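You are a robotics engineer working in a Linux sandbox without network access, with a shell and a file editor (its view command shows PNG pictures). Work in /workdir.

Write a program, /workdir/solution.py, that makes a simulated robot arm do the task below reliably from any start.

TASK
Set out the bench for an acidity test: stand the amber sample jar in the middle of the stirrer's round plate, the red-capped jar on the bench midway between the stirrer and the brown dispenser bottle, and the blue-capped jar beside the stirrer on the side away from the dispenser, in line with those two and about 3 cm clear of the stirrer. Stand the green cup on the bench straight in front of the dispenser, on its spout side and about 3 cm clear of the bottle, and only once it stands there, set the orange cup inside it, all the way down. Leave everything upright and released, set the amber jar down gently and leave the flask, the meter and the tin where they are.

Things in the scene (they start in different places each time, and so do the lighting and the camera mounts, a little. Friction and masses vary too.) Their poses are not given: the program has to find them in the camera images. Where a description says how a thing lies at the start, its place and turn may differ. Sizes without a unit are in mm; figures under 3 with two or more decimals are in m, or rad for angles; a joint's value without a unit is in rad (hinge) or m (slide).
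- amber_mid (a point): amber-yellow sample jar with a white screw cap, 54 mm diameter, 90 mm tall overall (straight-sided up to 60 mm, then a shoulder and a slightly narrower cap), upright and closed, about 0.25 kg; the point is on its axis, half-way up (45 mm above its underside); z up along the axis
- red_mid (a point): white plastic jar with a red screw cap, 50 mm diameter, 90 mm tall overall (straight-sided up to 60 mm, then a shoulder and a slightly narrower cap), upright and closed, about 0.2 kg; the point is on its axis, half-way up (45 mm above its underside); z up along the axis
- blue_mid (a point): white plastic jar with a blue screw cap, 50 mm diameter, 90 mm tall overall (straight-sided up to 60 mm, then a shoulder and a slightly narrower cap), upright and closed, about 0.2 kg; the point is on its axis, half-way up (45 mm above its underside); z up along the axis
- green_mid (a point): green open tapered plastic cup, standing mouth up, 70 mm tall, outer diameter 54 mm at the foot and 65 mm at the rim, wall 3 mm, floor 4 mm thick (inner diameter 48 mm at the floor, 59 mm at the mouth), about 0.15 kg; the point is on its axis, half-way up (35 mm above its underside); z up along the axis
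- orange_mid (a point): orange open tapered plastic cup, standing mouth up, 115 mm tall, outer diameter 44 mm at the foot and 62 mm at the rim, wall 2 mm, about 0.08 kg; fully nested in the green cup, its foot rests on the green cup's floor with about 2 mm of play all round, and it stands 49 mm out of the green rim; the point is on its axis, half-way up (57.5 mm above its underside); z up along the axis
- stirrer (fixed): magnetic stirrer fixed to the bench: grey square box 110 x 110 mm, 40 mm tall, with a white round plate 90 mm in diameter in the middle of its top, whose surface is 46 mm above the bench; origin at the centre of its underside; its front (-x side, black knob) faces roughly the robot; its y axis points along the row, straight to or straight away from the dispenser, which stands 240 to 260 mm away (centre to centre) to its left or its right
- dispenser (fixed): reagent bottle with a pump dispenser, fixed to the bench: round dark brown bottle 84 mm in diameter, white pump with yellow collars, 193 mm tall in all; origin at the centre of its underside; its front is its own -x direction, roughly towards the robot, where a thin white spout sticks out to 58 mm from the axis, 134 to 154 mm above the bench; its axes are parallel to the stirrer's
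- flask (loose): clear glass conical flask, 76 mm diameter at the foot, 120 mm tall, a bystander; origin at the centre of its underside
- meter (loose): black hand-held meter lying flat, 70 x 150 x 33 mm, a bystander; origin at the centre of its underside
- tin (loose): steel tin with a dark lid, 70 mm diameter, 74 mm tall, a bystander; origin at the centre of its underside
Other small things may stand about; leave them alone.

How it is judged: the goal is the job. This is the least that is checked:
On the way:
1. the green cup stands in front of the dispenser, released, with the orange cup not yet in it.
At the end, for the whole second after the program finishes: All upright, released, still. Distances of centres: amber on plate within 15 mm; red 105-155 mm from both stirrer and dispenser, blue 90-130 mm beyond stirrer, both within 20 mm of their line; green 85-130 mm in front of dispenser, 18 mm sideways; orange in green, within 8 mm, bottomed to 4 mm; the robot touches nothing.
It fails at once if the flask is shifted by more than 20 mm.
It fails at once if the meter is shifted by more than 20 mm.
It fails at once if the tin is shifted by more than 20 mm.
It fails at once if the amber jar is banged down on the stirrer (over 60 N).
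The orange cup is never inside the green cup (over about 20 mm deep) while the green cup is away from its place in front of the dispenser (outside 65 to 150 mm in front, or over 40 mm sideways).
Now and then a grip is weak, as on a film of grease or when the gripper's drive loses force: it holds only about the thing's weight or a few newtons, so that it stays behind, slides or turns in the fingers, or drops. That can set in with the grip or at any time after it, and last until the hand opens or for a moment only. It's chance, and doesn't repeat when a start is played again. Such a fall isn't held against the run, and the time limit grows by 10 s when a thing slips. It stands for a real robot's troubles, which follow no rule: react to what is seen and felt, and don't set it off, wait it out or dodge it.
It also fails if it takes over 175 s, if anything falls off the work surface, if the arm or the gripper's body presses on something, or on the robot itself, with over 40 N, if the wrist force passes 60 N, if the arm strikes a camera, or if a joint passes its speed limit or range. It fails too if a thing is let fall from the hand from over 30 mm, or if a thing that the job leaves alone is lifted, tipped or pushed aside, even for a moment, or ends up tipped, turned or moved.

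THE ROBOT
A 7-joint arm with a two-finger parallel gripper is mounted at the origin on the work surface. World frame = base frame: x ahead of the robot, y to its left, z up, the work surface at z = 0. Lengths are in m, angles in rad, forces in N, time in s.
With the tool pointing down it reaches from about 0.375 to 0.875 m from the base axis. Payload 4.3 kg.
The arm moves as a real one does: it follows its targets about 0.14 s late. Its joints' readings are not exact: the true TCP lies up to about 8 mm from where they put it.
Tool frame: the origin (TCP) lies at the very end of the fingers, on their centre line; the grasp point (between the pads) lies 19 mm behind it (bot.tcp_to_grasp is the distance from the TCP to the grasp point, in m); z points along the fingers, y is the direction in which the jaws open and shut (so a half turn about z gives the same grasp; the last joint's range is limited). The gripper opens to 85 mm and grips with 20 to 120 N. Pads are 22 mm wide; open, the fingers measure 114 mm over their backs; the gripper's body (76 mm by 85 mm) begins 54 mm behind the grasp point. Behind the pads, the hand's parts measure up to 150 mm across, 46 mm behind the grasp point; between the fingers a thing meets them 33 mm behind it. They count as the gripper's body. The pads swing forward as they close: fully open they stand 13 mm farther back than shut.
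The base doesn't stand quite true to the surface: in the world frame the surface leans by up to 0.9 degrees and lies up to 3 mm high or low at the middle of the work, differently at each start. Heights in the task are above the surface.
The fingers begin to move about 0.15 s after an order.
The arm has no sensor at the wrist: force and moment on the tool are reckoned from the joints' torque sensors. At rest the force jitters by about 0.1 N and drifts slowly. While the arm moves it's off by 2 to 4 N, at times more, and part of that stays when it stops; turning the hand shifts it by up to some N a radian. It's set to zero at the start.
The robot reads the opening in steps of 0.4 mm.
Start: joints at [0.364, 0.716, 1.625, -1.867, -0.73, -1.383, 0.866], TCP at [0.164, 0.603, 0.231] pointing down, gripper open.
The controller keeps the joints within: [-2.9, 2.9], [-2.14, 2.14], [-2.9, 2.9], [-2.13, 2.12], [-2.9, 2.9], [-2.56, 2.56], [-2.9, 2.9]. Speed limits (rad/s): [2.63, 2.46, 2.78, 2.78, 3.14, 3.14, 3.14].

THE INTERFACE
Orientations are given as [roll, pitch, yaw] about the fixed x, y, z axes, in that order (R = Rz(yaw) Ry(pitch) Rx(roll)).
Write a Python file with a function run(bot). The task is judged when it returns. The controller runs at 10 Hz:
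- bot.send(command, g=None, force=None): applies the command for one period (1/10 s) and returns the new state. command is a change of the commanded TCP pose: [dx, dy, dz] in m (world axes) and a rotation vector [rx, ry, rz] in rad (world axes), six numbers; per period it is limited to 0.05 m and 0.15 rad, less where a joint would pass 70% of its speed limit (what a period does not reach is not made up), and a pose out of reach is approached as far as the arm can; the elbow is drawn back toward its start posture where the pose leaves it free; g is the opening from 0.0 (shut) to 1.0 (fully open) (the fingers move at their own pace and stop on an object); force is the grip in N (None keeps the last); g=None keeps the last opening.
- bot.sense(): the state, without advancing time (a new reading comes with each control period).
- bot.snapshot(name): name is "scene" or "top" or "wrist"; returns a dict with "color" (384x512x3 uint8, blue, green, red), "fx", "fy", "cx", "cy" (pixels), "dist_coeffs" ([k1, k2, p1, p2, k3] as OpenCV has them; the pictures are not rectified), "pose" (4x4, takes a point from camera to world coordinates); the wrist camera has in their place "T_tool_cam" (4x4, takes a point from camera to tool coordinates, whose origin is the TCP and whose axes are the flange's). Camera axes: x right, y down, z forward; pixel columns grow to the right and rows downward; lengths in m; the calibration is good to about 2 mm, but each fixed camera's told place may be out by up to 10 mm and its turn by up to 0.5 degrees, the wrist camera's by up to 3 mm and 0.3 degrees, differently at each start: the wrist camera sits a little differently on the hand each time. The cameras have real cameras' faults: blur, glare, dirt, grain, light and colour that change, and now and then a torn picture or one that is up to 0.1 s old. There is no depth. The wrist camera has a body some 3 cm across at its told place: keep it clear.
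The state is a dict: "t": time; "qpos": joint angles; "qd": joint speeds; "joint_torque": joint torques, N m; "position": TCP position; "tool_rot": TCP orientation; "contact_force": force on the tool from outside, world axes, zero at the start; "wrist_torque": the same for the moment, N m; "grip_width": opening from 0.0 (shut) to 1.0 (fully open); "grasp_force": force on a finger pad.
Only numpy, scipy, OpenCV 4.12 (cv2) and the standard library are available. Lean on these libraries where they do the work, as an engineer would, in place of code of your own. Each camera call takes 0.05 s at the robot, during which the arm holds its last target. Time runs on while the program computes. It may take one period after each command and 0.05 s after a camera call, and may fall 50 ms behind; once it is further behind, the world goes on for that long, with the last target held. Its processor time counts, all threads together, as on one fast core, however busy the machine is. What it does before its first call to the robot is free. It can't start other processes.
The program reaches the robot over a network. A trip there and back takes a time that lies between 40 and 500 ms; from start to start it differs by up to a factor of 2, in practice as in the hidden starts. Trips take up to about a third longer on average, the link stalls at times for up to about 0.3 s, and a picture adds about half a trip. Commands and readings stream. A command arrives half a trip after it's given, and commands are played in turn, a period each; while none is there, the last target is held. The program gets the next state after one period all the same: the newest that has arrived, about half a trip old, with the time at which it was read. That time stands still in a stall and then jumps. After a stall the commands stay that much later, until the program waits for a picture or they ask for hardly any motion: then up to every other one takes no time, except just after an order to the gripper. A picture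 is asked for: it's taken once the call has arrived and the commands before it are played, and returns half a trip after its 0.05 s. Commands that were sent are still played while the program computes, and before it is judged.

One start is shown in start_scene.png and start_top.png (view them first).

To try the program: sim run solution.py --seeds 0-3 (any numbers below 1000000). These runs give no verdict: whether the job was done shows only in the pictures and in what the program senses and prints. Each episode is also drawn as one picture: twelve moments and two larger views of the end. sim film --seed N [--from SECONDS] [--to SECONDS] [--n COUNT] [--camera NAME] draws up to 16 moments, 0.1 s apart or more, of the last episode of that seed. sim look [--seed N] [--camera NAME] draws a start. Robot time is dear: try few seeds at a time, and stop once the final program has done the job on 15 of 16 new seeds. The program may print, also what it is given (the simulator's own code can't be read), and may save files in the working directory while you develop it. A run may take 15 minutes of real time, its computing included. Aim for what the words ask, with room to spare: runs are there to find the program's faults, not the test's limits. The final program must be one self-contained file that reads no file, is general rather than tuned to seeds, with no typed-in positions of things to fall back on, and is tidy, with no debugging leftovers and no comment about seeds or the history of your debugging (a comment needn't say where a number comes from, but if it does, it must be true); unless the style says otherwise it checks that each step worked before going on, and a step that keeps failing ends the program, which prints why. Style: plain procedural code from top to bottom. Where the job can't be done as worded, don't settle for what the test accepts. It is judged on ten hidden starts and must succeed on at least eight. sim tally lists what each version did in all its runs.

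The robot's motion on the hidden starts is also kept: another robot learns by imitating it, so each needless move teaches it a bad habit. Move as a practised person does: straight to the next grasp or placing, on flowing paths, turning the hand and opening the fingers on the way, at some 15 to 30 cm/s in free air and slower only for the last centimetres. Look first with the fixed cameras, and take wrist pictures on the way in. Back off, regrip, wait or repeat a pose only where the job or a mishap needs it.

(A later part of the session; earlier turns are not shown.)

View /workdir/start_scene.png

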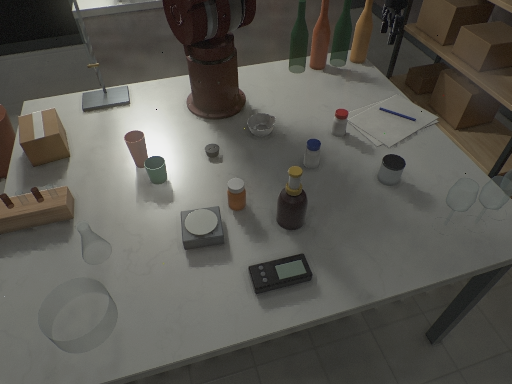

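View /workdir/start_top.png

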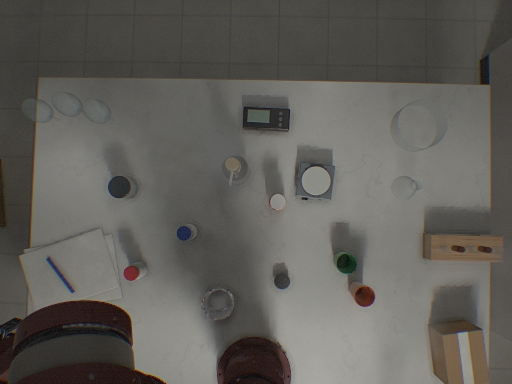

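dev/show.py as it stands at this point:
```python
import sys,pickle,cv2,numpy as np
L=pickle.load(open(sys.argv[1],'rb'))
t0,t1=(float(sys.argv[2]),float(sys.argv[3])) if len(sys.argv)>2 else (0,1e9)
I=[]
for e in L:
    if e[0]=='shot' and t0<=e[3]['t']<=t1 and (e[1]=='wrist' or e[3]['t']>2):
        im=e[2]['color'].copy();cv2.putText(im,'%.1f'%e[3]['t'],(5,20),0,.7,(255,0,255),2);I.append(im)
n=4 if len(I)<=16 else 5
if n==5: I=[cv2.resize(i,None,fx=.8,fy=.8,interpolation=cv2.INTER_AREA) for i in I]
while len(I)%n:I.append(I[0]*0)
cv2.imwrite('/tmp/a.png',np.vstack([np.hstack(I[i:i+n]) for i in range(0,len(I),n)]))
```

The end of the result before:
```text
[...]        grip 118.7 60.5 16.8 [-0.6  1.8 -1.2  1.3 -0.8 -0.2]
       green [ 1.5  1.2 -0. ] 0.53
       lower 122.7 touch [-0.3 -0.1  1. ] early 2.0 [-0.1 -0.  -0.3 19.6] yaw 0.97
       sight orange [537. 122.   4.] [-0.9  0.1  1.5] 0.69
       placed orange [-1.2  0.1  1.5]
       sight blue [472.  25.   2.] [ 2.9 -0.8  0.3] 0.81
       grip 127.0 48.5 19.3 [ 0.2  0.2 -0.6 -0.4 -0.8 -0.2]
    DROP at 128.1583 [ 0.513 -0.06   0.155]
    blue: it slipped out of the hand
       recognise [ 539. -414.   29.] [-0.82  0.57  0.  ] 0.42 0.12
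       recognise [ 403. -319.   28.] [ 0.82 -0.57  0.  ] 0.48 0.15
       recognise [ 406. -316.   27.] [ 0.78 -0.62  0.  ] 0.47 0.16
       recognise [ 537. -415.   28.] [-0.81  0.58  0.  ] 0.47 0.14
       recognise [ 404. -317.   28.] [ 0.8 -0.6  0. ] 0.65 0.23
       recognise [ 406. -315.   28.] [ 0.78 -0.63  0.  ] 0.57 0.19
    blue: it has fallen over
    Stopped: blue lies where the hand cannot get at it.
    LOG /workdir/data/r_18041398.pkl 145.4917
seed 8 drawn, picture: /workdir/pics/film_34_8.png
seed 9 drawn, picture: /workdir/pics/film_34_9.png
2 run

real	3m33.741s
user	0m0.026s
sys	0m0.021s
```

```bash
cd /workdir; python3 - <<'E'
import pickle,cv2,numpy as np
I=[]
for f,rs in (('18041398',[(128,146),(7,12)]),('18090561',[(7,11.5),(50,57),(141,151)])):
    L=pickle.load(open(f'data/r_{f}.pkl','rb'))
    for a,b in rs:
        for e in L:
            if e[0]=='shot' and a<e[3]['t']<b:
                im=cv2.resize(e[2]['color'],None,fx=.8,fy=.8,interpolation=cv2.INTER_AREA);cv2.putText(im,'%.1f'%e[3]['t'],(5,20),0,.7,(255,0,255),2);I.append(im)
while len(I)%5:I.append(I[0]*0)
cv2.imwrite('/tmp/a.png',np.vstack([np.hstack(I[i:i+5]) for i in range(0,len(I),5)]))
E
```

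View /tmp/a.png

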